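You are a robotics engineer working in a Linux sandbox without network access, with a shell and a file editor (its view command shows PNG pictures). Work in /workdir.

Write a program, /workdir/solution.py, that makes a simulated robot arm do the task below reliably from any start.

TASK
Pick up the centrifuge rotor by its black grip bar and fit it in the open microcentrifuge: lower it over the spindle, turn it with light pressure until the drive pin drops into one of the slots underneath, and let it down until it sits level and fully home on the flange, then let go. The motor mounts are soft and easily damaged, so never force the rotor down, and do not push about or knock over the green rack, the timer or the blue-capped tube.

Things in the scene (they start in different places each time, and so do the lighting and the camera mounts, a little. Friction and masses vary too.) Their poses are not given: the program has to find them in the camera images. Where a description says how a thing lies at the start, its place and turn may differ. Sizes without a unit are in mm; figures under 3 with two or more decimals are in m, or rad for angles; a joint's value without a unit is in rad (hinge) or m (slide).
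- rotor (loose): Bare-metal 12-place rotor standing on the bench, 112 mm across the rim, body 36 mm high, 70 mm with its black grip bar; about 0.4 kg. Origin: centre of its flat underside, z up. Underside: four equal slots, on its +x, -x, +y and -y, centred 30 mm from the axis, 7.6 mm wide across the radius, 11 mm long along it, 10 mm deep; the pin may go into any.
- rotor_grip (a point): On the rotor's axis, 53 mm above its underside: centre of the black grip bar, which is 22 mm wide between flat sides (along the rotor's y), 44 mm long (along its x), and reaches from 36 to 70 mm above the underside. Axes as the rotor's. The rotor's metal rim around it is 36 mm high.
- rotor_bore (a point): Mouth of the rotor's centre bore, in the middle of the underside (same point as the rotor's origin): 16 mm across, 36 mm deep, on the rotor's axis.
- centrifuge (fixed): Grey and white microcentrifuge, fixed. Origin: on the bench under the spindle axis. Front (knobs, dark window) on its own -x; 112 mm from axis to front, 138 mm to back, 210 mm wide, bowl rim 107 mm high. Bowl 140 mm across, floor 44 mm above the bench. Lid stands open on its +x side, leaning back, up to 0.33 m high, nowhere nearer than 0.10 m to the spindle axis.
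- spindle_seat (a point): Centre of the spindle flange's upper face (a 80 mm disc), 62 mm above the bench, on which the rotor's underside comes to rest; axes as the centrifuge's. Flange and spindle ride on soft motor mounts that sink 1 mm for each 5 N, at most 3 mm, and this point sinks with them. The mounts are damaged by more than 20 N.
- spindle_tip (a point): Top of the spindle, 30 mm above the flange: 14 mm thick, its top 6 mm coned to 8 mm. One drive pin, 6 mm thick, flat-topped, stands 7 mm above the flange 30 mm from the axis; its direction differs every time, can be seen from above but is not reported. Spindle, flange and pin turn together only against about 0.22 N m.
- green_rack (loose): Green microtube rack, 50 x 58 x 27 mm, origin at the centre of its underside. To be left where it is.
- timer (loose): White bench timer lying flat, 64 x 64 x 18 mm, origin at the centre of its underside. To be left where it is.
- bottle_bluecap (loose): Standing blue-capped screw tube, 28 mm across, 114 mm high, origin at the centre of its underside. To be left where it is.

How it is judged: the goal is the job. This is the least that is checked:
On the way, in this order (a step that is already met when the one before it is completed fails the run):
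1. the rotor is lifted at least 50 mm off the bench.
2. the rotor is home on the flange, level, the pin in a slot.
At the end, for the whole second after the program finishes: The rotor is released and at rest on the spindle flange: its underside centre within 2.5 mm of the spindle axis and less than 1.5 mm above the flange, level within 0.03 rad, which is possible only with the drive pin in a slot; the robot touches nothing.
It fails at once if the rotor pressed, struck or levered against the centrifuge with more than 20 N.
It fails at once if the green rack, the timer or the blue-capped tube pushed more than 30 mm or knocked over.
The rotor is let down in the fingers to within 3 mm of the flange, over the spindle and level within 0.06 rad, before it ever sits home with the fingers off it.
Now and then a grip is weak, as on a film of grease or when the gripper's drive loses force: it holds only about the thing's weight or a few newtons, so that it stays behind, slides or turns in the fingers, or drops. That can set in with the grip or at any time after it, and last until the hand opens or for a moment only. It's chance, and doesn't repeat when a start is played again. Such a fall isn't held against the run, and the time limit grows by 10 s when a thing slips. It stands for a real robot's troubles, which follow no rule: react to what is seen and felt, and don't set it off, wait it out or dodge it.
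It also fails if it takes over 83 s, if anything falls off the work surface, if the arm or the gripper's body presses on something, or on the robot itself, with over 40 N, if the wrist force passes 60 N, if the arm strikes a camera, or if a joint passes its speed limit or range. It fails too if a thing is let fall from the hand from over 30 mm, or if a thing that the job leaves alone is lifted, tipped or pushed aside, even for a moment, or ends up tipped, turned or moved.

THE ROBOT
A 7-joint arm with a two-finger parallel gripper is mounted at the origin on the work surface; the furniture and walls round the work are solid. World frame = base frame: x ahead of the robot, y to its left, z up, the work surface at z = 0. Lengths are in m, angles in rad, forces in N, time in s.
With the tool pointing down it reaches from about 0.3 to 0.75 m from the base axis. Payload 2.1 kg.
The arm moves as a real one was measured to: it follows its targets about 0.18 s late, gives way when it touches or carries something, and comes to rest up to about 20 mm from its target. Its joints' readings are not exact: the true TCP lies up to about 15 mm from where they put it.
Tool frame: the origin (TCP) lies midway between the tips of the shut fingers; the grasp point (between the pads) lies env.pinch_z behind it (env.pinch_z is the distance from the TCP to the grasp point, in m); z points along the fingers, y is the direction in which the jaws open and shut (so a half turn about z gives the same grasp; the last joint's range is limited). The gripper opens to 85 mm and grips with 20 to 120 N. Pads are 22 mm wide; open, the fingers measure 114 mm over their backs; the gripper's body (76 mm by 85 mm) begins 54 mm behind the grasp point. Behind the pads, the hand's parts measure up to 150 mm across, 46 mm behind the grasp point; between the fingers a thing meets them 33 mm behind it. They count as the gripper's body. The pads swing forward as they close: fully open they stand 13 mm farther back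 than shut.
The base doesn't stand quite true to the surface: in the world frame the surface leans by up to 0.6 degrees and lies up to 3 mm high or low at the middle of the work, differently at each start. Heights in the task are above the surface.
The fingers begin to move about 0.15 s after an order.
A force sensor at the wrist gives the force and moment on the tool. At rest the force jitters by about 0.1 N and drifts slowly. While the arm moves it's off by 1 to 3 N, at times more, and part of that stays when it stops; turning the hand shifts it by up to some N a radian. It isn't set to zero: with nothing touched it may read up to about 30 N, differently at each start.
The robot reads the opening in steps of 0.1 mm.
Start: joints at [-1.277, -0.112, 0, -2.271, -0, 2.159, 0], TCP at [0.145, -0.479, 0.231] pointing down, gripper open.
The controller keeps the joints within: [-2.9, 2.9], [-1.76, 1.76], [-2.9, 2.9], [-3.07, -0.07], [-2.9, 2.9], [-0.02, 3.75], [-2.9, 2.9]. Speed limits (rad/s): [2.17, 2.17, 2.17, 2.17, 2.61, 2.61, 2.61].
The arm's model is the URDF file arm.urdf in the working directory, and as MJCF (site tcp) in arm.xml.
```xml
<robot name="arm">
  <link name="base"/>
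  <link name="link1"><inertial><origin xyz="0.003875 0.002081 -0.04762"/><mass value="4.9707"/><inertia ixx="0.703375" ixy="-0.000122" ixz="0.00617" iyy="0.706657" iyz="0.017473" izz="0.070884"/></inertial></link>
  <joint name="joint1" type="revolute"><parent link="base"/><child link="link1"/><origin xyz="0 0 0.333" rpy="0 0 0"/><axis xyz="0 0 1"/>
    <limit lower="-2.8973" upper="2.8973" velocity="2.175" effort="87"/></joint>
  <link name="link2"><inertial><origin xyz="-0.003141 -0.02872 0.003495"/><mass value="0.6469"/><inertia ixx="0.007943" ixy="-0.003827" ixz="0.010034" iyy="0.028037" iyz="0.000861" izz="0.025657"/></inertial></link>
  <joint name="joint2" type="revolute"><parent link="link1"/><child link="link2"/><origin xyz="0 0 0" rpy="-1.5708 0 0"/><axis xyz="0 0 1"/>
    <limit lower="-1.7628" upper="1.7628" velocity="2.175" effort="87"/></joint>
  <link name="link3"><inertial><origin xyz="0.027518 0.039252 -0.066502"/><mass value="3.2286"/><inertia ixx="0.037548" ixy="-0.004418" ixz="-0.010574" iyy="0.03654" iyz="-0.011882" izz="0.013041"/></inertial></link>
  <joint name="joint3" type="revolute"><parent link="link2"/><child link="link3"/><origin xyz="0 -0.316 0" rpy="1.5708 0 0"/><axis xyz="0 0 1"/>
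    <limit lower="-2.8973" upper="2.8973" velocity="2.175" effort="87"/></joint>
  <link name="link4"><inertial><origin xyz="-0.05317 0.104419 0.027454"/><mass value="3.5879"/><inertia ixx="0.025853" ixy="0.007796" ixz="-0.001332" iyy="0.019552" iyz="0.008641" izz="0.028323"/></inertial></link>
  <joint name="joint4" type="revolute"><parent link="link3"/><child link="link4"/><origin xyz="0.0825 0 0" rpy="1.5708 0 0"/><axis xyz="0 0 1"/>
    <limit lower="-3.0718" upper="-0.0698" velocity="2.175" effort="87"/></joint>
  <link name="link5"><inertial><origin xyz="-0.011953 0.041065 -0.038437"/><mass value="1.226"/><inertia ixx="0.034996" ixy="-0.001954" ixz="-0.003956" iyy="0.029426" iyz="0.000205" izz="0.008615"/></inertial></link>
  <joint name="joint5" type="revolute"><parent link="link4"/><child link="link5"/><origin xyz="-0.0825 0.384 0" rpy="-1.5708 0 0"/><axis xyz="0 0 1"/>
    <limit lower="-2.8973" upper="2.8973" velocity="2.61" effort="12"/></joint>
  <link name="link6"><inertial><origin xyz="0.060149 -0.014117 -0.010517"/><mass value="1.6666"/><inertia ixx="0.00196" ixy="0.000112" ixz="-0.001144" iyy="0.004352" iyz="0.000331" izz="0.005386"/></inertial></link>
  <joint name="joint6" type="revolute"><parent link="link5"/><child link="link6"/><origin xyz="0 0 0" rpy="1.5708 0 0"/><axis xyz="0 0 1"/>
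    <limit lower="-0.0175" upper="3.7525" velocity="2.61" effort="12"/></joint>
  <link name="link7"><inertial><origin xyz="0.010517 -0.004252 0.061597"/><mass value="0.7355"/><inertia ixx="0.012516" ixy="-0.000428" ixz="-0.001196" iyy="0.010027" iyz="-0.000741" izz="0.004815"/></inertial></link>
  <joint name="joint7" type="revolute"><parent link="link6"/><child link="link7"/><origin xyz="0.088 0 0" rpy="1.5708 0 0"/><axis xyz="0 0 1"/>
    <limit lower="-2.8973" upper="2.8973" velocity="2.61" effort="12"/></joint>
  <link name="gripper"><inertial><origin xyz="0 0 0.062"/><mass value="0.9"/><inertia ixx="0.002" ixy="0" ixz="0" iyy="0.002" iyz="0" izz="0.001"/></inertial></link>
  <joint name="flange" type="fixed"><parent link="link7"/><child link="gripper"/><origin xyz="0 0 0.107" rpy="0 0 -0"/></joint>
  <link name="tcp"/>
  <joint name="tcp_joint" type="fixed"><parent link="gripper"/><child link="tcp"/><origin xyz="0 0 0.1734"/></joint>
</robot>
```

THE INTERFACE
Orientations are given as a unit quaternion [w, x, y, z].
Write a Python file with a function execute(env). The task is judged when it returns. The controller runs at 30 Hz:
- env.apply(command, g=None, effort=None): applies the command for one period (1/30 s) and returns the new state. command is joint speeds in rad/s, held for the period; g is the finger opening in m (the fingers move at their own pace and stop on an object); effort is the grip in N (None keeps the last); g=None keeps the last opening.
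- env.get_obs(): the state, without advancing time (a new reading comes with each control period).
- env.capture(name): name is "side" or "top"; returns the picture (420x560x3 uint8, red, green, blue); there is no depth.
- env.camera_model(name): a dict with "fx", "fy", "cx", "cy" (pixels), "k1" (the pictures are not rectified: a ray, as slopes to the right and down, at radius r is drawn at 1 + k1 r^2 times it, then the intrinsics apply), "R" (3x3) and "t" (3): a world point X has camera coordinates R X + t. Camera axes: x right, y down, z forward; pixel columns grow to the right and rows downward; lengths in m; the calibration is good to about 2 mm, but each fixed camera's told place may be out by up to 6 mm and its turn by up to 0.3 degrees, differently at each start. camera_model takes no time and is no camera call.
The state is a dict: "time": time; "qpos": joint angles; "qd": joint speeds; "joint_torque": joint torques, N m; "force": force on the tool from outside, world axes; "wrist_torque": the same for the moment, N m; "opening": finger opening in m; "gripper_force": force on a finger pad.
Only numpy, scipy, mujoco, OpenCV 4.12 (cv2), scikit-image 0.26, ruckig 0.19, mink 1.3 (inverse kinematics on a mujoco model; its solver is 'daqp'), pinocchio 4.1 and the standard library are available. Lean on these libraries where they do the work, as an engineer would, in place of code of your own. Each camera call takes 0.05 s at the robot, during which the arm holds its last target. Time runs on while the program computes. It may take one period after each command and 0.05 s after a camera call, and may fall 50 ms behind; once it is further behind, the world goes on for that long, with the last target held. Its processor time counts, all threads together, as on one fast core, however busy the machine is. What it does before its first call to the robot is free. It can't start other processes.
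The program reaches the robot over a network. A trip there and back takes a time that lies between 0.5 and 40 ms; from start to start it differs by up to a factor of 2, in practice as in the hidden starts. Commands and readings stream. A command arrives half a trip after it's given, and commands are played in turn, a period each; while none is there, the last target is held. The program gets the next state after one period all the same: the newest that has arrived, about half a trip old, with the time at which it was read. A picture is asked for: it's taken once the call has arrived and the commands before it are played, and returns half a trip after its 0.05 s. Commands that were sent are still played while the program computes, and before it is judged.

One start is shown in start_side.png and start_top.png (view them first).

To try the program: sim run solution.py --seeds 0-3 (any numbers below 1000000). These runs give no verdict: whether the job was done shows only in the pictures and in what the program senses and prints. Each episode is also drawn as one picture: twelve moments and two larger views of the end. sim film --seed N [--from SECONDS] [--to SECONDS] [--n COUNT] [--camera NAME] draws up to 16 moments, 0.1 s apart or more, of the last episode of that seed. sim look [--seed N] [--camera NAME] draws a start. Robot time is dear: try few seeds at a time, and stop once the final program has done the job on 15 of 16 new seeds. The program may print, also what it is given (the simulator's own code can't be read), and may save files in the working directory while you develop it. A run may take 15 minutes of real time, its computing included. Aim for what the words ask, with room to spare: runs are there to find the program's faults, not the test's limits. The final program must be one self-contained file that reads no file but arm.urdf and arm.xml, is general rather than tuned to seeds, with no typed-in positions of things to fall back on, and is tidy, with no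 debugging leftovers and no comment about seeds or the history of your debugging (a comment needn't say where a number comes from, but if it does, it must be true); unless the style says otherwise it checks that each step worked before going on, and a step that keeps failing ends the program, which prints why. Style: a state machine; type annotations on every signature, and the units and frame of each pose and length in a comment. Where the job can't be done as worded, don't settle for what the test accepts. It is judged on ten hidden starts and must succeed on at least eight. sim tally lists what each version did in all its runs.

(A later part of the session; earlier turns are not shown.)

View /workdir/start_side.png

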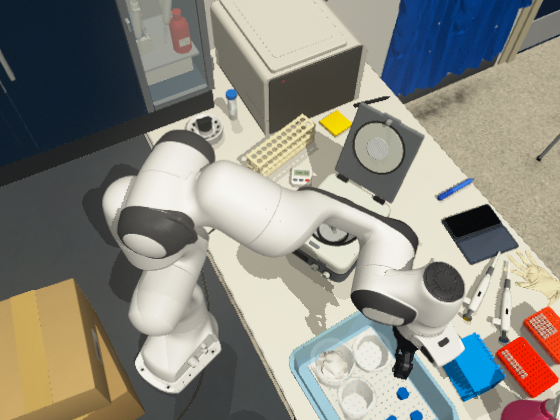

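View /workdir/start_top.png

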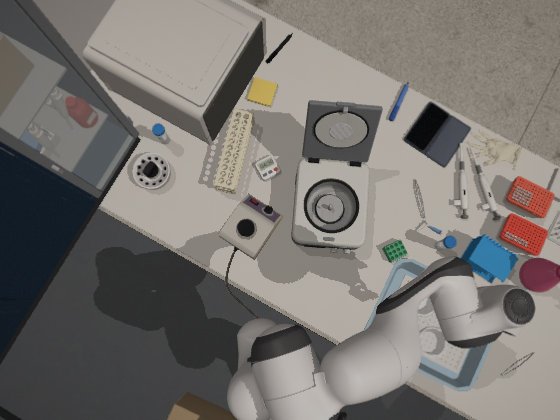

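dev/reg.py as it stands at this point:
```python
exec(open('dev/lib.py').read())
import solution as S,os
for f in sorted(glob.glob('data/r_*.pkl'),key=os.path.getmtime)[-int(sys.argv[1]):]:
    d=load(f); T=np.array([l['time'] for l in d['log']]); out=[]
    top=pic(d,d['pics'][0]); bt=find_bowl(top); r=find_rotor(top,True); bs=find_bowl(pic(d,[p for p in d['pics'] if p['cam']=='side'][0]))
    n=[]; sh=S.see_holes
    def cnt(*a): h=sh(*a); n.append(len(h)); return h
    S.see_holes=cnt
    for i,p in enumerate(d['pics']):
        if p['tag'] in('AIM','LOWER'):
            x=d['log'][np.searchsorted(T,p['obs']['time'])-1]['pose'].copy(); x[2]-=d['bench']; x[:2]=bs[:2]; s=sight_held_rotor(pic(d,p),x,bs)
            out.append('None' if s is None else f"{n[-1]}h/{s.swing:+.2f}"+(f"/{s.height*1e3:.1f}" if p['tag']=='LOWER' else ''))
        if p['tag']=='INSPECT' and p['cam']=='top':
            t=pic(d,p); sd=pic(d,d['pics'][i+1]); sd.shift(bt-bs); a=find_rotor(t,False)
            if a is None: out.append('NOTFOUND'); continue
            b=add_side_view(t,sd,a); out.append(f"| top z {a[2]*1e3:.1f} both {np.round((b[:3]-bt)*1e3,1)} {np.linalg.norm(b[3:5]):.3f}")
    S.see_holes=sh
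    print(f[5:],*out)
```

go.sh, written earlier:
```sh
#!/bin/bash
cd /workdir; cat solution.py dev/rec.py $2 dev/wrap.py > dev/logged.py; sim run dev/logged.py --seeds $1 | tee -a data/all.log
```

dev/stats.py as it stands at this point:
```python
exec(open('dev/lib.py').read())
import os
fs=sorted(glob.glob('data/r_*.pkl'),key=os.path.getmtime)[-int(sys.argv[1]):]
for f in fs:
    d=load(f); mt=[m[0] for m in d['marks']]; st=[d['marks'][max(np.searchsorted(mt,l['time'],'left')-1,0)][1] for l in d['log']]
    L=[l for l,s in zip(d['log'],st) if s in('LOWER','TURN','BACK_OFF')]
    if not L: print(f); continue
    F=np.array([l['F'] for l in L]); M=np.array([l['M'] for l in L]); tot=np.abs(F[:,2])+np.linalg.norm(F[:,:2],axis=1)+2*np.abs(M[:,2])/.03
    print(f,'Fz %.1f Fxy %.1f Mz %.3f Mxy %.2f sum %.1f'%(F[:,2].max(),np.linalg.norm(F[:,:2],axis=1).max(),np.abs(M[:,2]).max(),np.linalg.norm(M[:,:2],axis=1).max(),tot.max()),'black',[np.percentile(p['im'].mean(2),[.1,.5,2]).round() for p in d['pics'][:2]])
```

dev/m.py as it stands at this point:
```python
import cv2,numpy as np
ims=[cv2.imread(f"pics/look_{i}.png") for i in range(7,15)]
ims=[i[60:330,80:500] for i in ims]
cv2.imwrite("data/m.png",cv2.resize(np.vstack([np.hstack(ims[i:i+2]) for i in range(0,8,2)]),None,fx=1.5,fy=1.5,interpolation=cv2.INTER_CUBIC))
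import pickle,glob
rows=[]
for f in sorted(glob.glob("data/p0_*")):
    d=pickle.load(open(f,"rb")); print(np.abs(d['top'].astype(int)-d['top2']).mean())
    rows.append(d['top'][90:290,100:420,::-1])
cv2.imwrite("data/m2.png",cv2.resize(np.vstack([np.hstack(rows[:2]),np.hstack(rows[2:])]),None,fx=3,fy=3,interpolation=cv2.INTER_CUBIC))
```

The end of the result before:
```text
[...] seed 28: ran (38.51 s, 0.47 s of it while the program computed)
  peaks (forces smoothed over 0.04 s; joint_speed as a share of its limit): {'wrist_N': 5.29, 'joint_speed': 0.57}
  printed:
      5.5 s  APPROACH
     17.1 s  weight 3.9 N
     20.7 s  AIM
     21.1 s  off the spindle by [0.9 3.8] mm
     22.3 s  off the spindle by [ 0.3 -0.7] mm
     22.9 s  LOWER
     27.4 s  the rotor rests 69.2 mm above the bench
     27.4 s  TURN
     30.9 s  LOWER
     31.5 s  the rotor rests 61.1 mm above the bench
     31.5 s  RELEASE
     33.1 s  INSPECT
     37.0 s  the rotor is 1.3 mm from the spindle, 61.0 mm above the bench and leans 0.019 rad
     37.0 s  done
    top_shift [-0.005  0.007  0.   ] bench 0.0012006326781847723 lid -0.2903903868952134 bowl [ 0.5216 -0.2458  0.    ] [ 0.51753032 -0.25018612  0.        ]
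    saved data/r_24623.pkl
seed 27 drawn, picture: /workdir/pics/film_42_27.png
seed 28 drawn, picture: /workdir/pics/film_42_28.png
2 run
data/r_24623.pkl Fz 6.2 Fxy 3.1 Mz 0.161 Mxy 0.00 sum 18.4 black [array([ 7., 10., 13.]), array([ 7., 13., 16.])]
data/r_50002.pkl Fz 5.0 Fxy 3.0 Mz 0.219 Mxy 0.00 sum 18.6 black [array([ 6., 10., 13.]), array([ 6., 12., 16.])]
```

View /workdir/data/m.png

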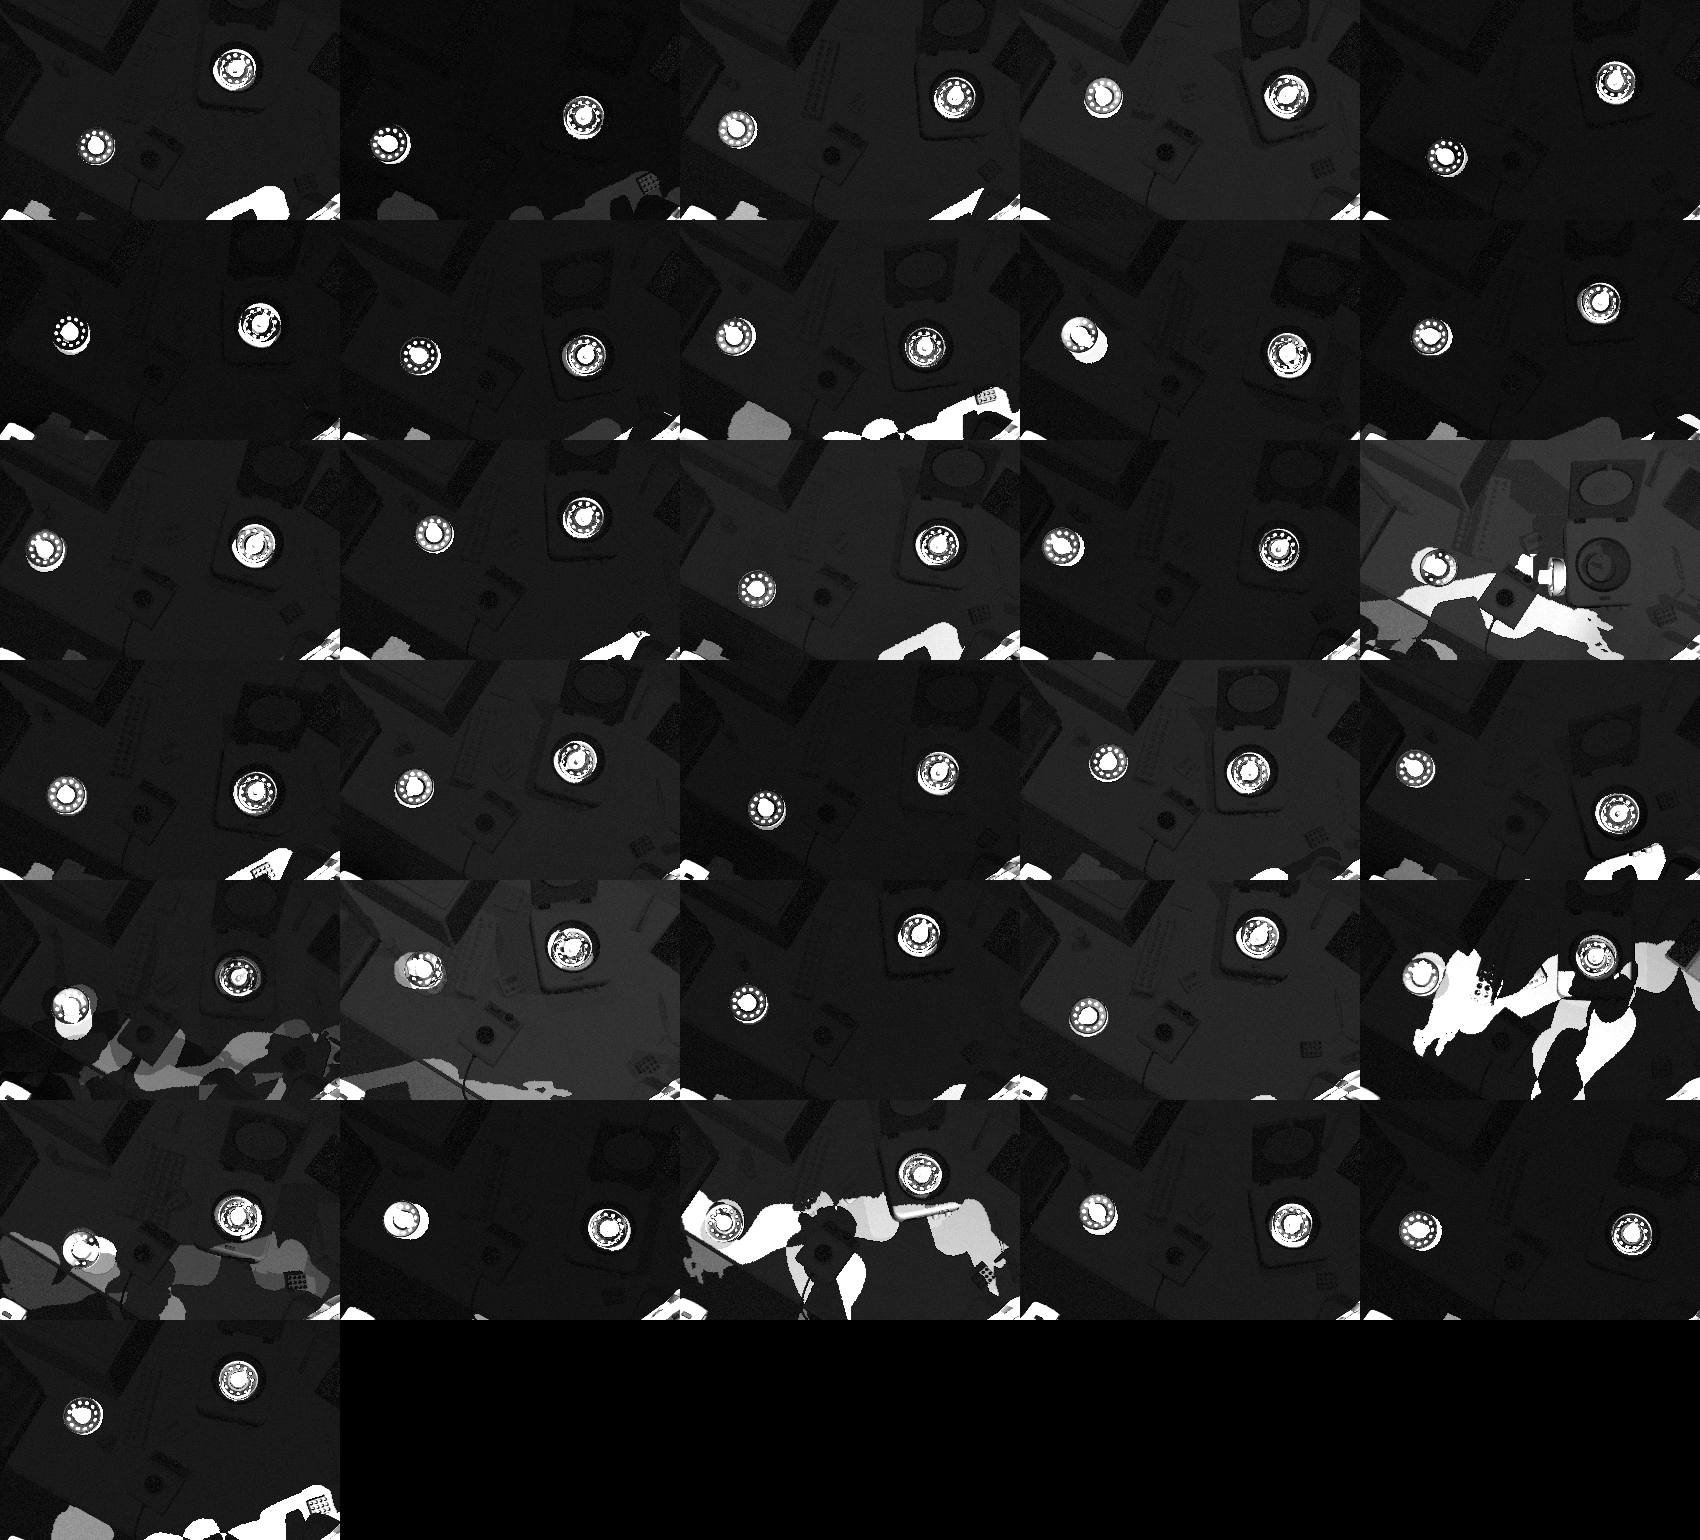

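```bash
cd /workdir; md5sum solution.py; sim run solution.py --seeds 5000-5007 > data/final_a.txt; grep -v -E '  [A-Z_]+$|printed|weight|off the' data/final_a.txt
```

```text
f9832df7ae22e1d8a7114e411dff538a  solution.py
seed 5000: ran (43.96 s, 0.5 s of it while the program computed)
  peaks (forces smoothed over 0.04 s; joint_speed as a share of its limit): {'wrist_N': 5.83, 'joint_speed': 0.58}
     27.9 s  the rotor rests 67.9 mm above the bench
     36.7 s  the rotor rests 61.7 mm above the bench
     42.4 s  the rotor is 1.2 mm from the spindle, 60.8 mm above the bench and leans 0.013 rad
     42.4 s  done: the rotor is home on the flange
seed 5001: ran (39.43 s, 0.56 s of it while the program computed)
  peaks (forces smoothed over 0.04 s; joint_speed as a share of its limit): {'wrist_N': 5.24, 'joint_speed': 0.53}
     27.4 s  the rotor rests 66.5 mm above the bench
     32.3 s  the rotor rests 62.7 mm above the bench
     37.9 s  the rotor is 1.3 mm from the spindle, 61.3 mm above the bench and leans 0.010 rad
     37.9 s  done: the rotor is home on the flange
seed 5002: ran (41.68 s, 0.57 s of it while the program computed)
  peaks (forces smoothed over 0.04 s; joint_speed as a share of its limit): {'wrist_N': 6.05, 'joint_speed': 0.54}
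     27.6 s  the rotor rests 65.8 mm above the bench
     34.5 s  the rotor rests 62.4 mm above the bench
     40.1 s  the rotor is 1.3 mm from the spindle, 60.2 mm above the bench and leans 0.012 rad
     40.1 s  done: the rotor is home on the flange
seed 5003: ran (37.32 s, 0.48 s of it while the program computed)
  peaks (forces smoothed over 0.04 s; joint_speed as a share of its limit): {'wrist_N': 5.25, 'joint_speed': 0.52}
     27.2 s  the rotor rests 68.6 mm above the bench
     30.3 s  the rotor rests 62.4 mm above the bench
     35.8 s  the rotor is 1.1 mm from the spindle, 60.5 mm above the bench and leans 0.011 rad
     35.8 s  done: the rotor is home on the flange
seed 5004: ran (43.28 s, 0.48 s of it while the program computed)
  peaks (forces smoothed over 0.04 s; joint_speed as a share of its limit): {'wrist_N': 5.41, 'joint_speed': 0.61}
     28.5 s  the rotor rests 67.1 mm above the bench
     36.2 s  the rotor rests 62.5 mm above the bench
     41.7 s  the rotor is 1.0 mm from the spindle, 60.0 mm above the bench and leans 0.017 rad
     41.7 s  done: the rotor is home on the flange
seed 5005: ran (40.46 s, 0.53 s of it while the program computed)
  peaks (forces smoothed over 0.04 s; joint_speed as a share of its limit): {'wrist_N': 5.96, 'joint_speed': 0.63}
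     27.5 s  the rotor rests 68.3 mm above the bench
     33.6 s  the rotor rests 61.1 mm above the bench
     38.9 s  the rotor is 0.5 mm from the spindle, 60.1 mm above the bench and leans 0.004 rad
     38.9 s  done: the rotor is home on the flange
seed 5006: ran (43.35 s, 0.52 s of it while the program computed)
  peaks (forces smoothed over 0.04 s; joint_speed as a share of its limit): {'wrist_N': 6.12, 'joint_speed': 0.55}
     16.7 s  the grip is poor
     33.4 s  the rotor rests 69.9 mm above the bench
     36.3 s  the rotor rests 62.8 mm above the bench
     41.8 s  the rotor is 1.9 mm from the spindle, 60.1 mm above the bench and leans 0.011 rad
     41.8 s  done: the rotor is home on the flange
seed 5007: ran (37.01 s, 0.48 s of it while the program computed)
  peaks (forces smoothed over 0.04 s; joint_speed as a share of its limit): {'wrist_N': 6.4, 'joint_speed': 0.68}
     27.5 s  the rotor rests 68.4 mm above the bench
     30.0 s  the rotor rests 62.2 mm above the bench
     35.5 s  the rotor is 1.3 mm from the spindle, 59.5 mm above the bench and leans 0.007 rad
     35.5 s  done: the rotor is home on the flange
seed 5000 drawn, picture: /workdir/pics/film_50_5000.png
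seed 5001 drawn, picture: /workdir/pics/film_50_5001.png
seed 5002 drawn, picture: /workdir/pics/film_50_5002.png
seed 5003 drawn, picture: /workdir/pics/film_50_5003.png
seed 5004 drawn, picture: /workdir/pics/film_50_5004.png
seed 5005 drawn, picture: /workdir/pics/film_50_5005.png
seed 5006 drawn, picture: /workdir/pics/film_50_5006.png
seed 5007 drawn, picture: /workdir/pics/film_50_5007.png
8 run
```

```bash
cd /workdir; sim run solution.py --seeds 5008-5015 > data/final_b.txt; grep -v -E '  [A-Z_]+$|printed|weight|off the|drawn' data/final_b.txt; sim tally | tail -8
python3 - <<'E'
import cv2,glob,numpy as np
o=[cv2.imread(glob.glob(f'pics/film_*_{s}.png')[0])[715:975,100:500] for s in range(5000,5016)]
cv2.imwrite('data/m.png',cv2.resize(np.vstack([np.hstack(o[i:i+4]) for i in range(0,16,4)]),None,fx=1.2,fy=1.2))
E
```

View /workdir/data/m.png

```text
seed 5008: ran (39.79 s, 0.66 s of it while the program computed)
  peaks (forces smoothed over 0.04 s; joint_speed as a share of its limit): {'wrist_N': 5.54, 'joint_speed': 0.65}
     28.2 s  the rotor rests 67.7 mm above the bench
     32.9 s  the rotor rests 60.6 mm above the bench
     38.2 s  the rotor is 0.6 mm from the spindle, 60.7 mm above the bench and leans 0.008 rad
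     38.2 s  done: the rotor is home on the flange
seed 5009: ran (41.38 s, 0.56 s of it while the program computed)
  peaks (forces smoothed over 0.04 s; joint_speed as a share of its limit): {'wrist_N': 6.21, 'joint_speed': 0.65}
     27.4 s  the rotor rests 69.1 mm above the bench
     34.3 s  the rotor rests 62.4 mm above the bench
     39.8 s  the rotor is 2.0 mm from the spindle, 60.4 mm above the bench and leans 0.024 rad
     39.8 s  done: the rotor is home on the flange
seed 5010: ran (38.19 s, 0.47 s of it while the program computed)
  peaks (forces smoothed over 0.04 s; joint_speed as a share of its limit): {'wrist_N': 6.05, 'joint_speed': 0.54}
     27.1 s  the rotor rests 69.0 mm above the bench
     31.2 s  the rotor rests 61.5 mm above the bench
     36.6 s  the rotor is 1.1 mm from the spindle, 60.4 mm above the bench and leans 0.009 rad
     36.6 s  done: the rotor is home on the flange
seed 5011: ran (44.28 s, 0.31 s of it while the program computed)
  peaks (forces smoothed over 0.04 s; joint_speed as a share of its limit): {'wrist_N': 5.37, 'joint_speed': 0.62}
     23.2 s  the rotor has swung -0.07 rad in the fingers
     29.8 s  the rotor rests 68.8 mm above the bench
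     39.4 s  the rotor rests 67.2 mm above the bench
     40.5 s  the rotor rests 67.3 mm above the bench
     41.1 s  the rotor rests 67.3 mm above the bench
     41.7 s  the rotor rests 67.2 mm above the bench
     42.4 s  the rotor rests 67.2 mm above the bench
     43.0 s  the rotor rests 67.4 mm above the bench
     43.0 s  stopped: TURN has been tried 6 times
seed 5012: ran (35.43 s, 0.46 s of it while the program computed)
  peaks (forces smoothed over 0.04 s; joint_speed as a share of its limit): {'wrist_N': 5.78, 'joint_speed': 0.59}
     28.3 s  the rotor rests 61.5 mm above the bench
     33.9 s  the rotor is 0.8 mm from the spindle, 60.5 mm above the bench and leans 0.010 rad
     33.9 s  done: the rotor is home on the flange
seed 5013: ran (36.13 s, 0.47 s of it while the program computed)
  peaks (forces smoothed over 0.04 s; joint_speed as a share of its limit): {'wrist_N': 5.62, 'joint_speed': 0.64}
     27.2 s  the rotor rests 69.0 mm above the bench
     29.0 s  the rotor rests 62.2 mm above the bench
     34.6 s  the rotor is 2.3 mm from the spindle, 60.4 mm above the bench and leans 0.032 rad
     34.6 s  done: the rotor is home on the flange
seed 5014: ran (38.94 s, 0.44 s of it while the program computed)
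  peaks (forces smoothed over 0.04 s; joint_speed as a share of its limit): {'wrist_N': 7.63, 'joint_speed': 0.59}
     28.2 s  the rotor rests 66.6 mm above the bench
     31.8 s  the rotor rests 59.7 mm above the bench
     37.4 s  the rotor is 0.9 mm from the spindle, 60.9 mm above the bench and leans 0.006 rad
     37.4 s  done: the rotor is home on the flange
seed 5015: ran (43.86 s, 0.54 s of it while the program computed)
  peaks (forces smoothed over 0.04 s; joint_speed as a share of its limit): {'wrist_N': 6.37, 'joint_speed': 0.61}
     21.6 s  the rotor has swung 0.06 rad in the fingers
     28.8 s  the rotor rests 69.1 mm above the bench
     36.9 s  the rotor rests 59.2 mm above the bench
     42.3 s  the rotor is 0.5 mm from the spindle, 60.3 mm above the bench and leans 0.016 rad
     42.3 s  done: the rotor is home on the flange
8 run
version 11, dev/logged.py: 4 runs, on seeds 168,181,192,214; peak wrist force 6 N, highest fall 0 mm, largest shift of a thing to be left alone 0 mm
version 12, dev/logged.py: 2 runs, on seeds 168,181; peak wrist force 6 N, highest fall 0 mm, largest shift of a thing to be left alone 0 mm
version 13, dev/drop_23.py: 1 runs, on seeds 23; peak wrist force 6 N, highest fall 0 mm, largest shift of a thing to be left alone 0 mm
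version 14, dev/drop_24.py: 1 runs, on seeds 24; peak wrist force 6 N, highest fall 96 mm, largest shift of a thing to be left alone 0 mm
version 15, dev/drop_25.py: 1 runs, on seeds 25; peak wrist force 6 N, highest fall 28 mm, largest shift of a thing to be left alone 0 mm
version 16, dev/drop_26.py: 1 runs, on seeds 26; peak wrist force 6 N, highest fall 103 mm, largest shift of a thing to be left alone 0 mm
version 17, dev/logged.py: 2 runs, on seeds 27-28; peak wrist force 6 N, highest fall 1 mm, largest shift of a thing to be left alone 0 mm
version 18, solution.py as it stands: 16 runs, on seeds 5000-5015; peak wrist force 8 N, highest fall 0 mm, largest shift of a thing to be left alone 0 mm
```

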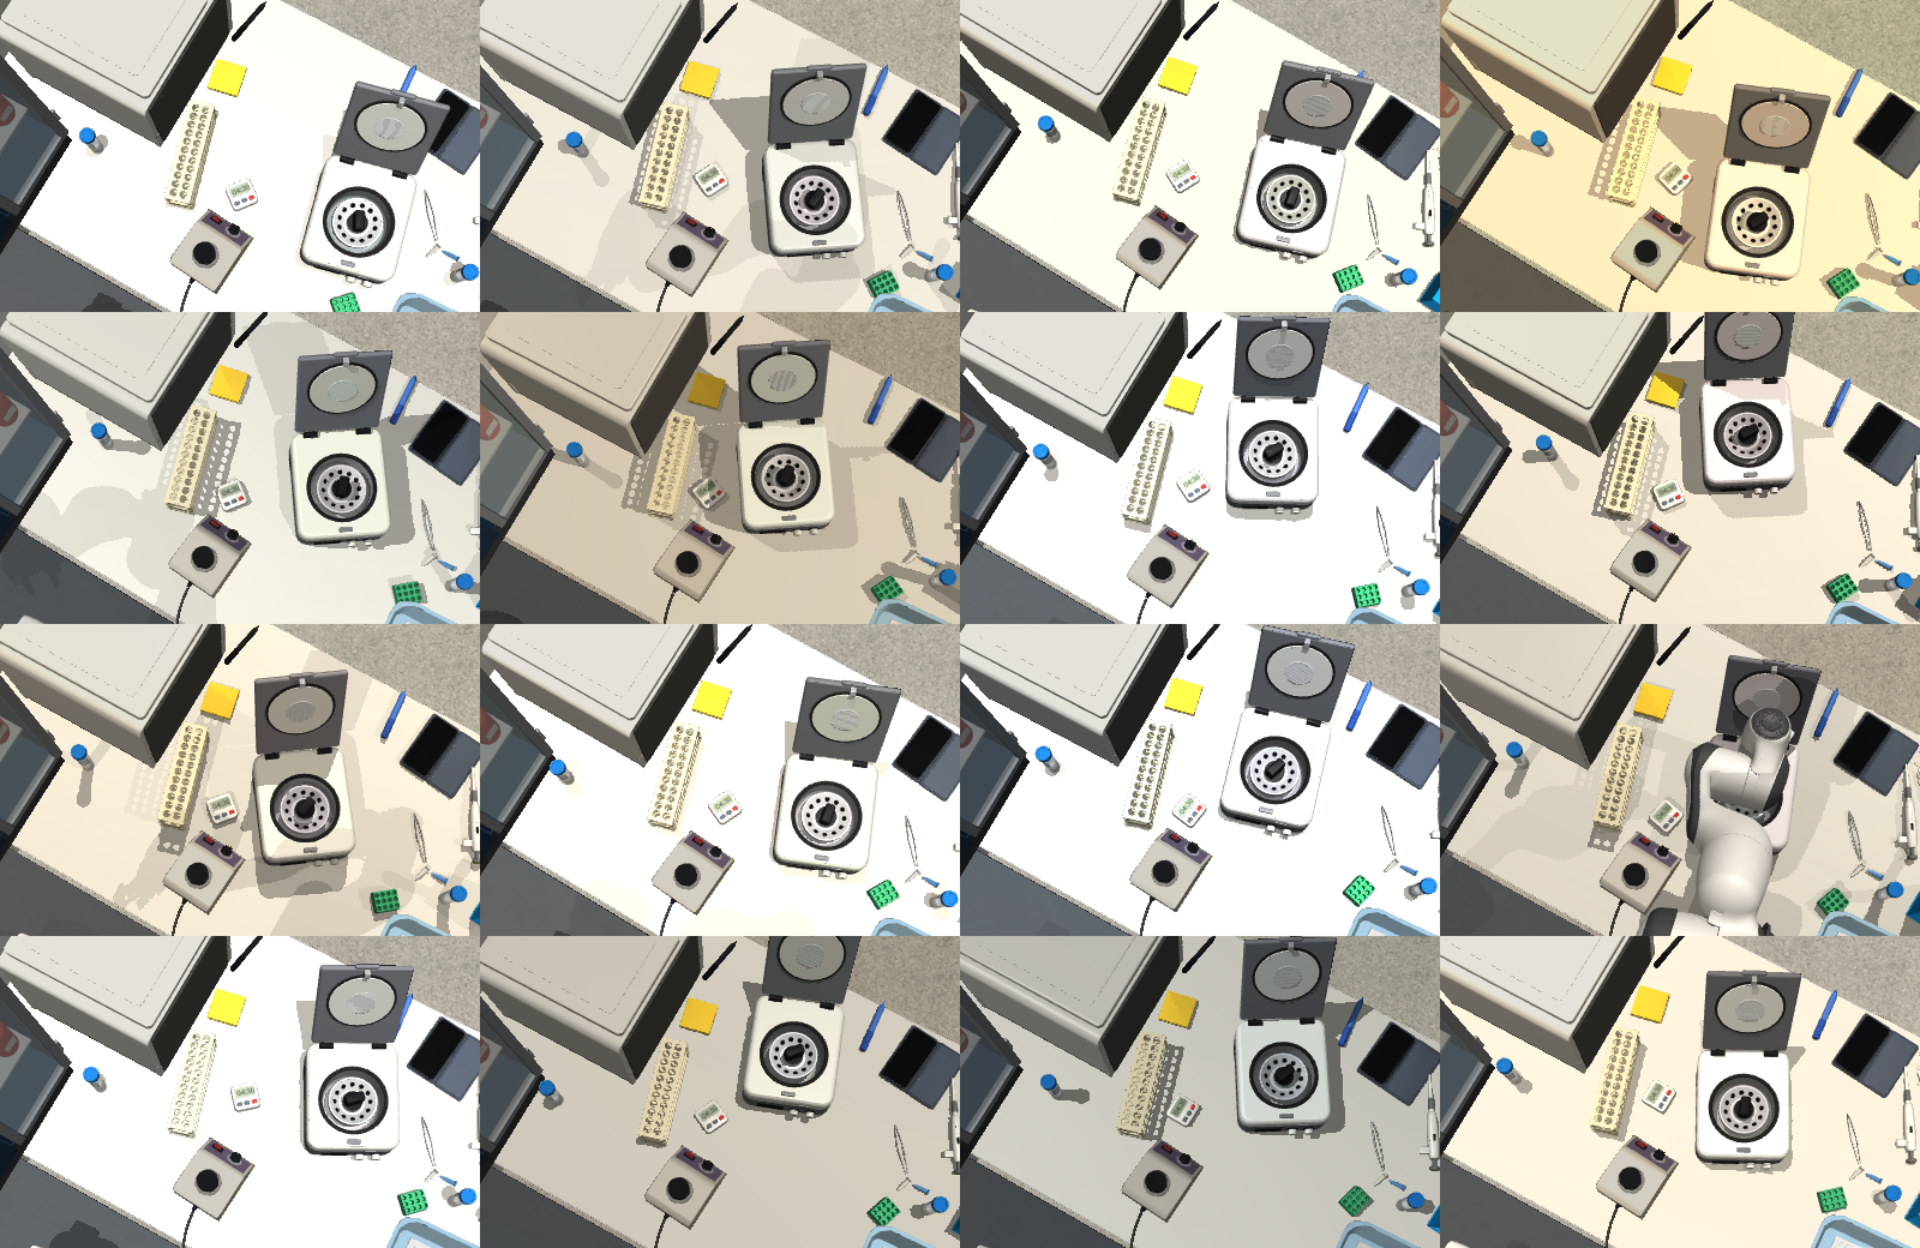

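```bash
cd /workdir; for s in 5011 5015; do dev/go.sh $s > data/o_$s.txt & done; wait; cat data/o_{5011,5015}.txt | grep -v -E '  [A-Z_]+$'; python3 dev/reg.py 2; python3 dev/stats.py 2
python3 - <<'E'
exec(open('dev/lib.py').read())
import os, solution as S
o=[]
for f in sorted(glob.glob('data/r_*.pkl'),key=os.path.getmtime)[-2:]:
  d=load(f); T=np.array([l['time'] for l in d['log']]); ps=[p for p in d['pics'] if p['tag'] in('AIM','LOWER')][:4]
  for p in (ps+ps)[:4]:
    P=pic(d,p); u=P.project(d['bowl_side']+[0,0,.14]); c=crop(p['im'],u,30,8)
    x=d['log'][np.searchsorted(T,p['obs']['time'])-1]['pose'].copy(); x[2]-=d['bench']; x[:2]=d['bowl_side'][:2]
    rec=[]; fh=S.fit_holes
    def w(*a): r=fh(*a); rec.append((a[0][0][1],r)); return r
    S.fit_holes=w; s=sight_held_rotor(P,x,d['bowl_side']); S.fit_holes=fh; h,(ps_,mf)=rec[-1]; print(s.swing,rec[-2][1][1],mf,ps_[5]-x[5])
    for px in P.project(place(ps_,HOLES)): cv2.circle(c,tuple(((px-u.astype(int)-.5)*8+240).astype(int)),2,(0,0,255),-1)
    for px in h.values(): cv2.circle(c,tuple(((px-u.astype(int)-.5)*8+240).astype(int)),2,(0,255,0),-1)
    o.append(c)
cv2.imwrite('data/m2.png',np.vstack([np.hstack(o[i:i+4]) for i in(0,4)]))
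E
```

View /workdir/data/m2.png

```text
seed 5011: ran (45.17 s, 0.45 s of it while the program computed)
  peaks (forces smoothed over 0.04 s; joint_speed as a share of its limit): {'wrist_N': 5.39, 'joint_speed': 0.62}
  printed:
     18.2 s  weight 3.7 N
     21.8 s  off the spindle by [-5.7  6.3] mm
     23.1 s  the rotor has swung -0.08 rad in the fingers
     24.1 s  off the spindle by [ 2.7 -2.1] mm
     28.9 s  the rotor rests 70.7 mm above the bench
     38.2 s  the rotor rests 61.2 mm above the bench
     43.6 s  the rotor is 1.2 mm from the spindle, 61.0 mm above the bench and leans 0.009 rad
     43.6 s  done
    top_shift [0.    0.002 0.   ] bench -0.005659545055898885 lid -0.21295309836086224 bowl [ 0.5494 -0.19    0.    ] [ 0.53949854 -0.18291452  0.        ]
    saved data/r_26989.pkl
seed 5011 drawn, picture: /workdir/pics/film_59_5011.png
1 run
seed 5015: ran (43.18 s, 0.44 s of it while the program computed)
  peaks (forces smoothed over 0.04 s; joint_speed as a share of its limit): {'wrist_N': 6.37, 'joint_speed': 0.61}
  printed:
     18.0 s  weight 4.8 N
     21.6 s  off the spindle by [-2.7  7.7] mm
     22.8 s  off the spindle by [ 0.4 -0.5] mm
     28.3 s  the rotor rests 68.3 mm above the bench
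     36.2 s  the rotor rests 60.7 mm above the bench
     41.6 s  the rotor is 0.7 mm from the spindle, 60.6 mm above the bench and leans 0.012 rad
     41.6 s  done
    top_shift [0.003 0.003 0.   ] bench -0.004292312953463939 lid -0.007406946975016704 bowl [ 0.5316 -0.1865  0.    ] [ 0.52481396 -0.1906557   0.        ]
    saved data/r_32259.pkl
seed 5015 drawn, picture: /workdir/pics/film_60_5015.png
1 run
r_32259.pkl 8h/+0.06 8h/+0.05 8h/+0.07/68.3 7h/+0.04/60.7 | top z 72.3 both [-0.2 -0.6 60.6] 0.012
r_26989.pkl 8h/-0.02 9h/-0.08 6h/+0.05 7h/+0.04/70.7 8h/+0.03/61.2 | top z 70.1 both [-0.8 -0.9 61. ] 0.009
data/r_32259.pkl Fz 6.2 Fxy 2.3 Mz 0.044 Mxy 0.00 sum 9.3 black [array([ 5.,  9., 12.]), array([16., 17., 18.])]
data/r_26989.pkl Fz 6.6 Fxy 2.5 Mz 0.057 Mxy 0.00 sum 10.1 black [array([14., 15., 17.]), array([17., 18., 19.])]
0.056428946750359844 0.14624072644251065 0.22147065117894965 0.0009796738676772776
0.049873562788455165 0.14044911463132304 0.2067909349711374 0.0009934355312886112
0.06580121905677065 0.141837105667329 0.2818416509344236 -0.001262843900841748
0.0384310480833733 0.1397658298474423 0.2280280188518902 -0.0005184444722560189
-0.01908757348890303 0.1345345573453286 0.12699051572250145 0.05192220521000124
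-0.07766199731454321 0.07818577938003982 0.22061328357215915 0.054105529547372466
0.05250484441725763 0.09225471100837077 0.23106165949249777 0.005641467132869948
0.03568066763276136 0.09099406527308763 0.13846593755743428 0.0027805457765739394
```

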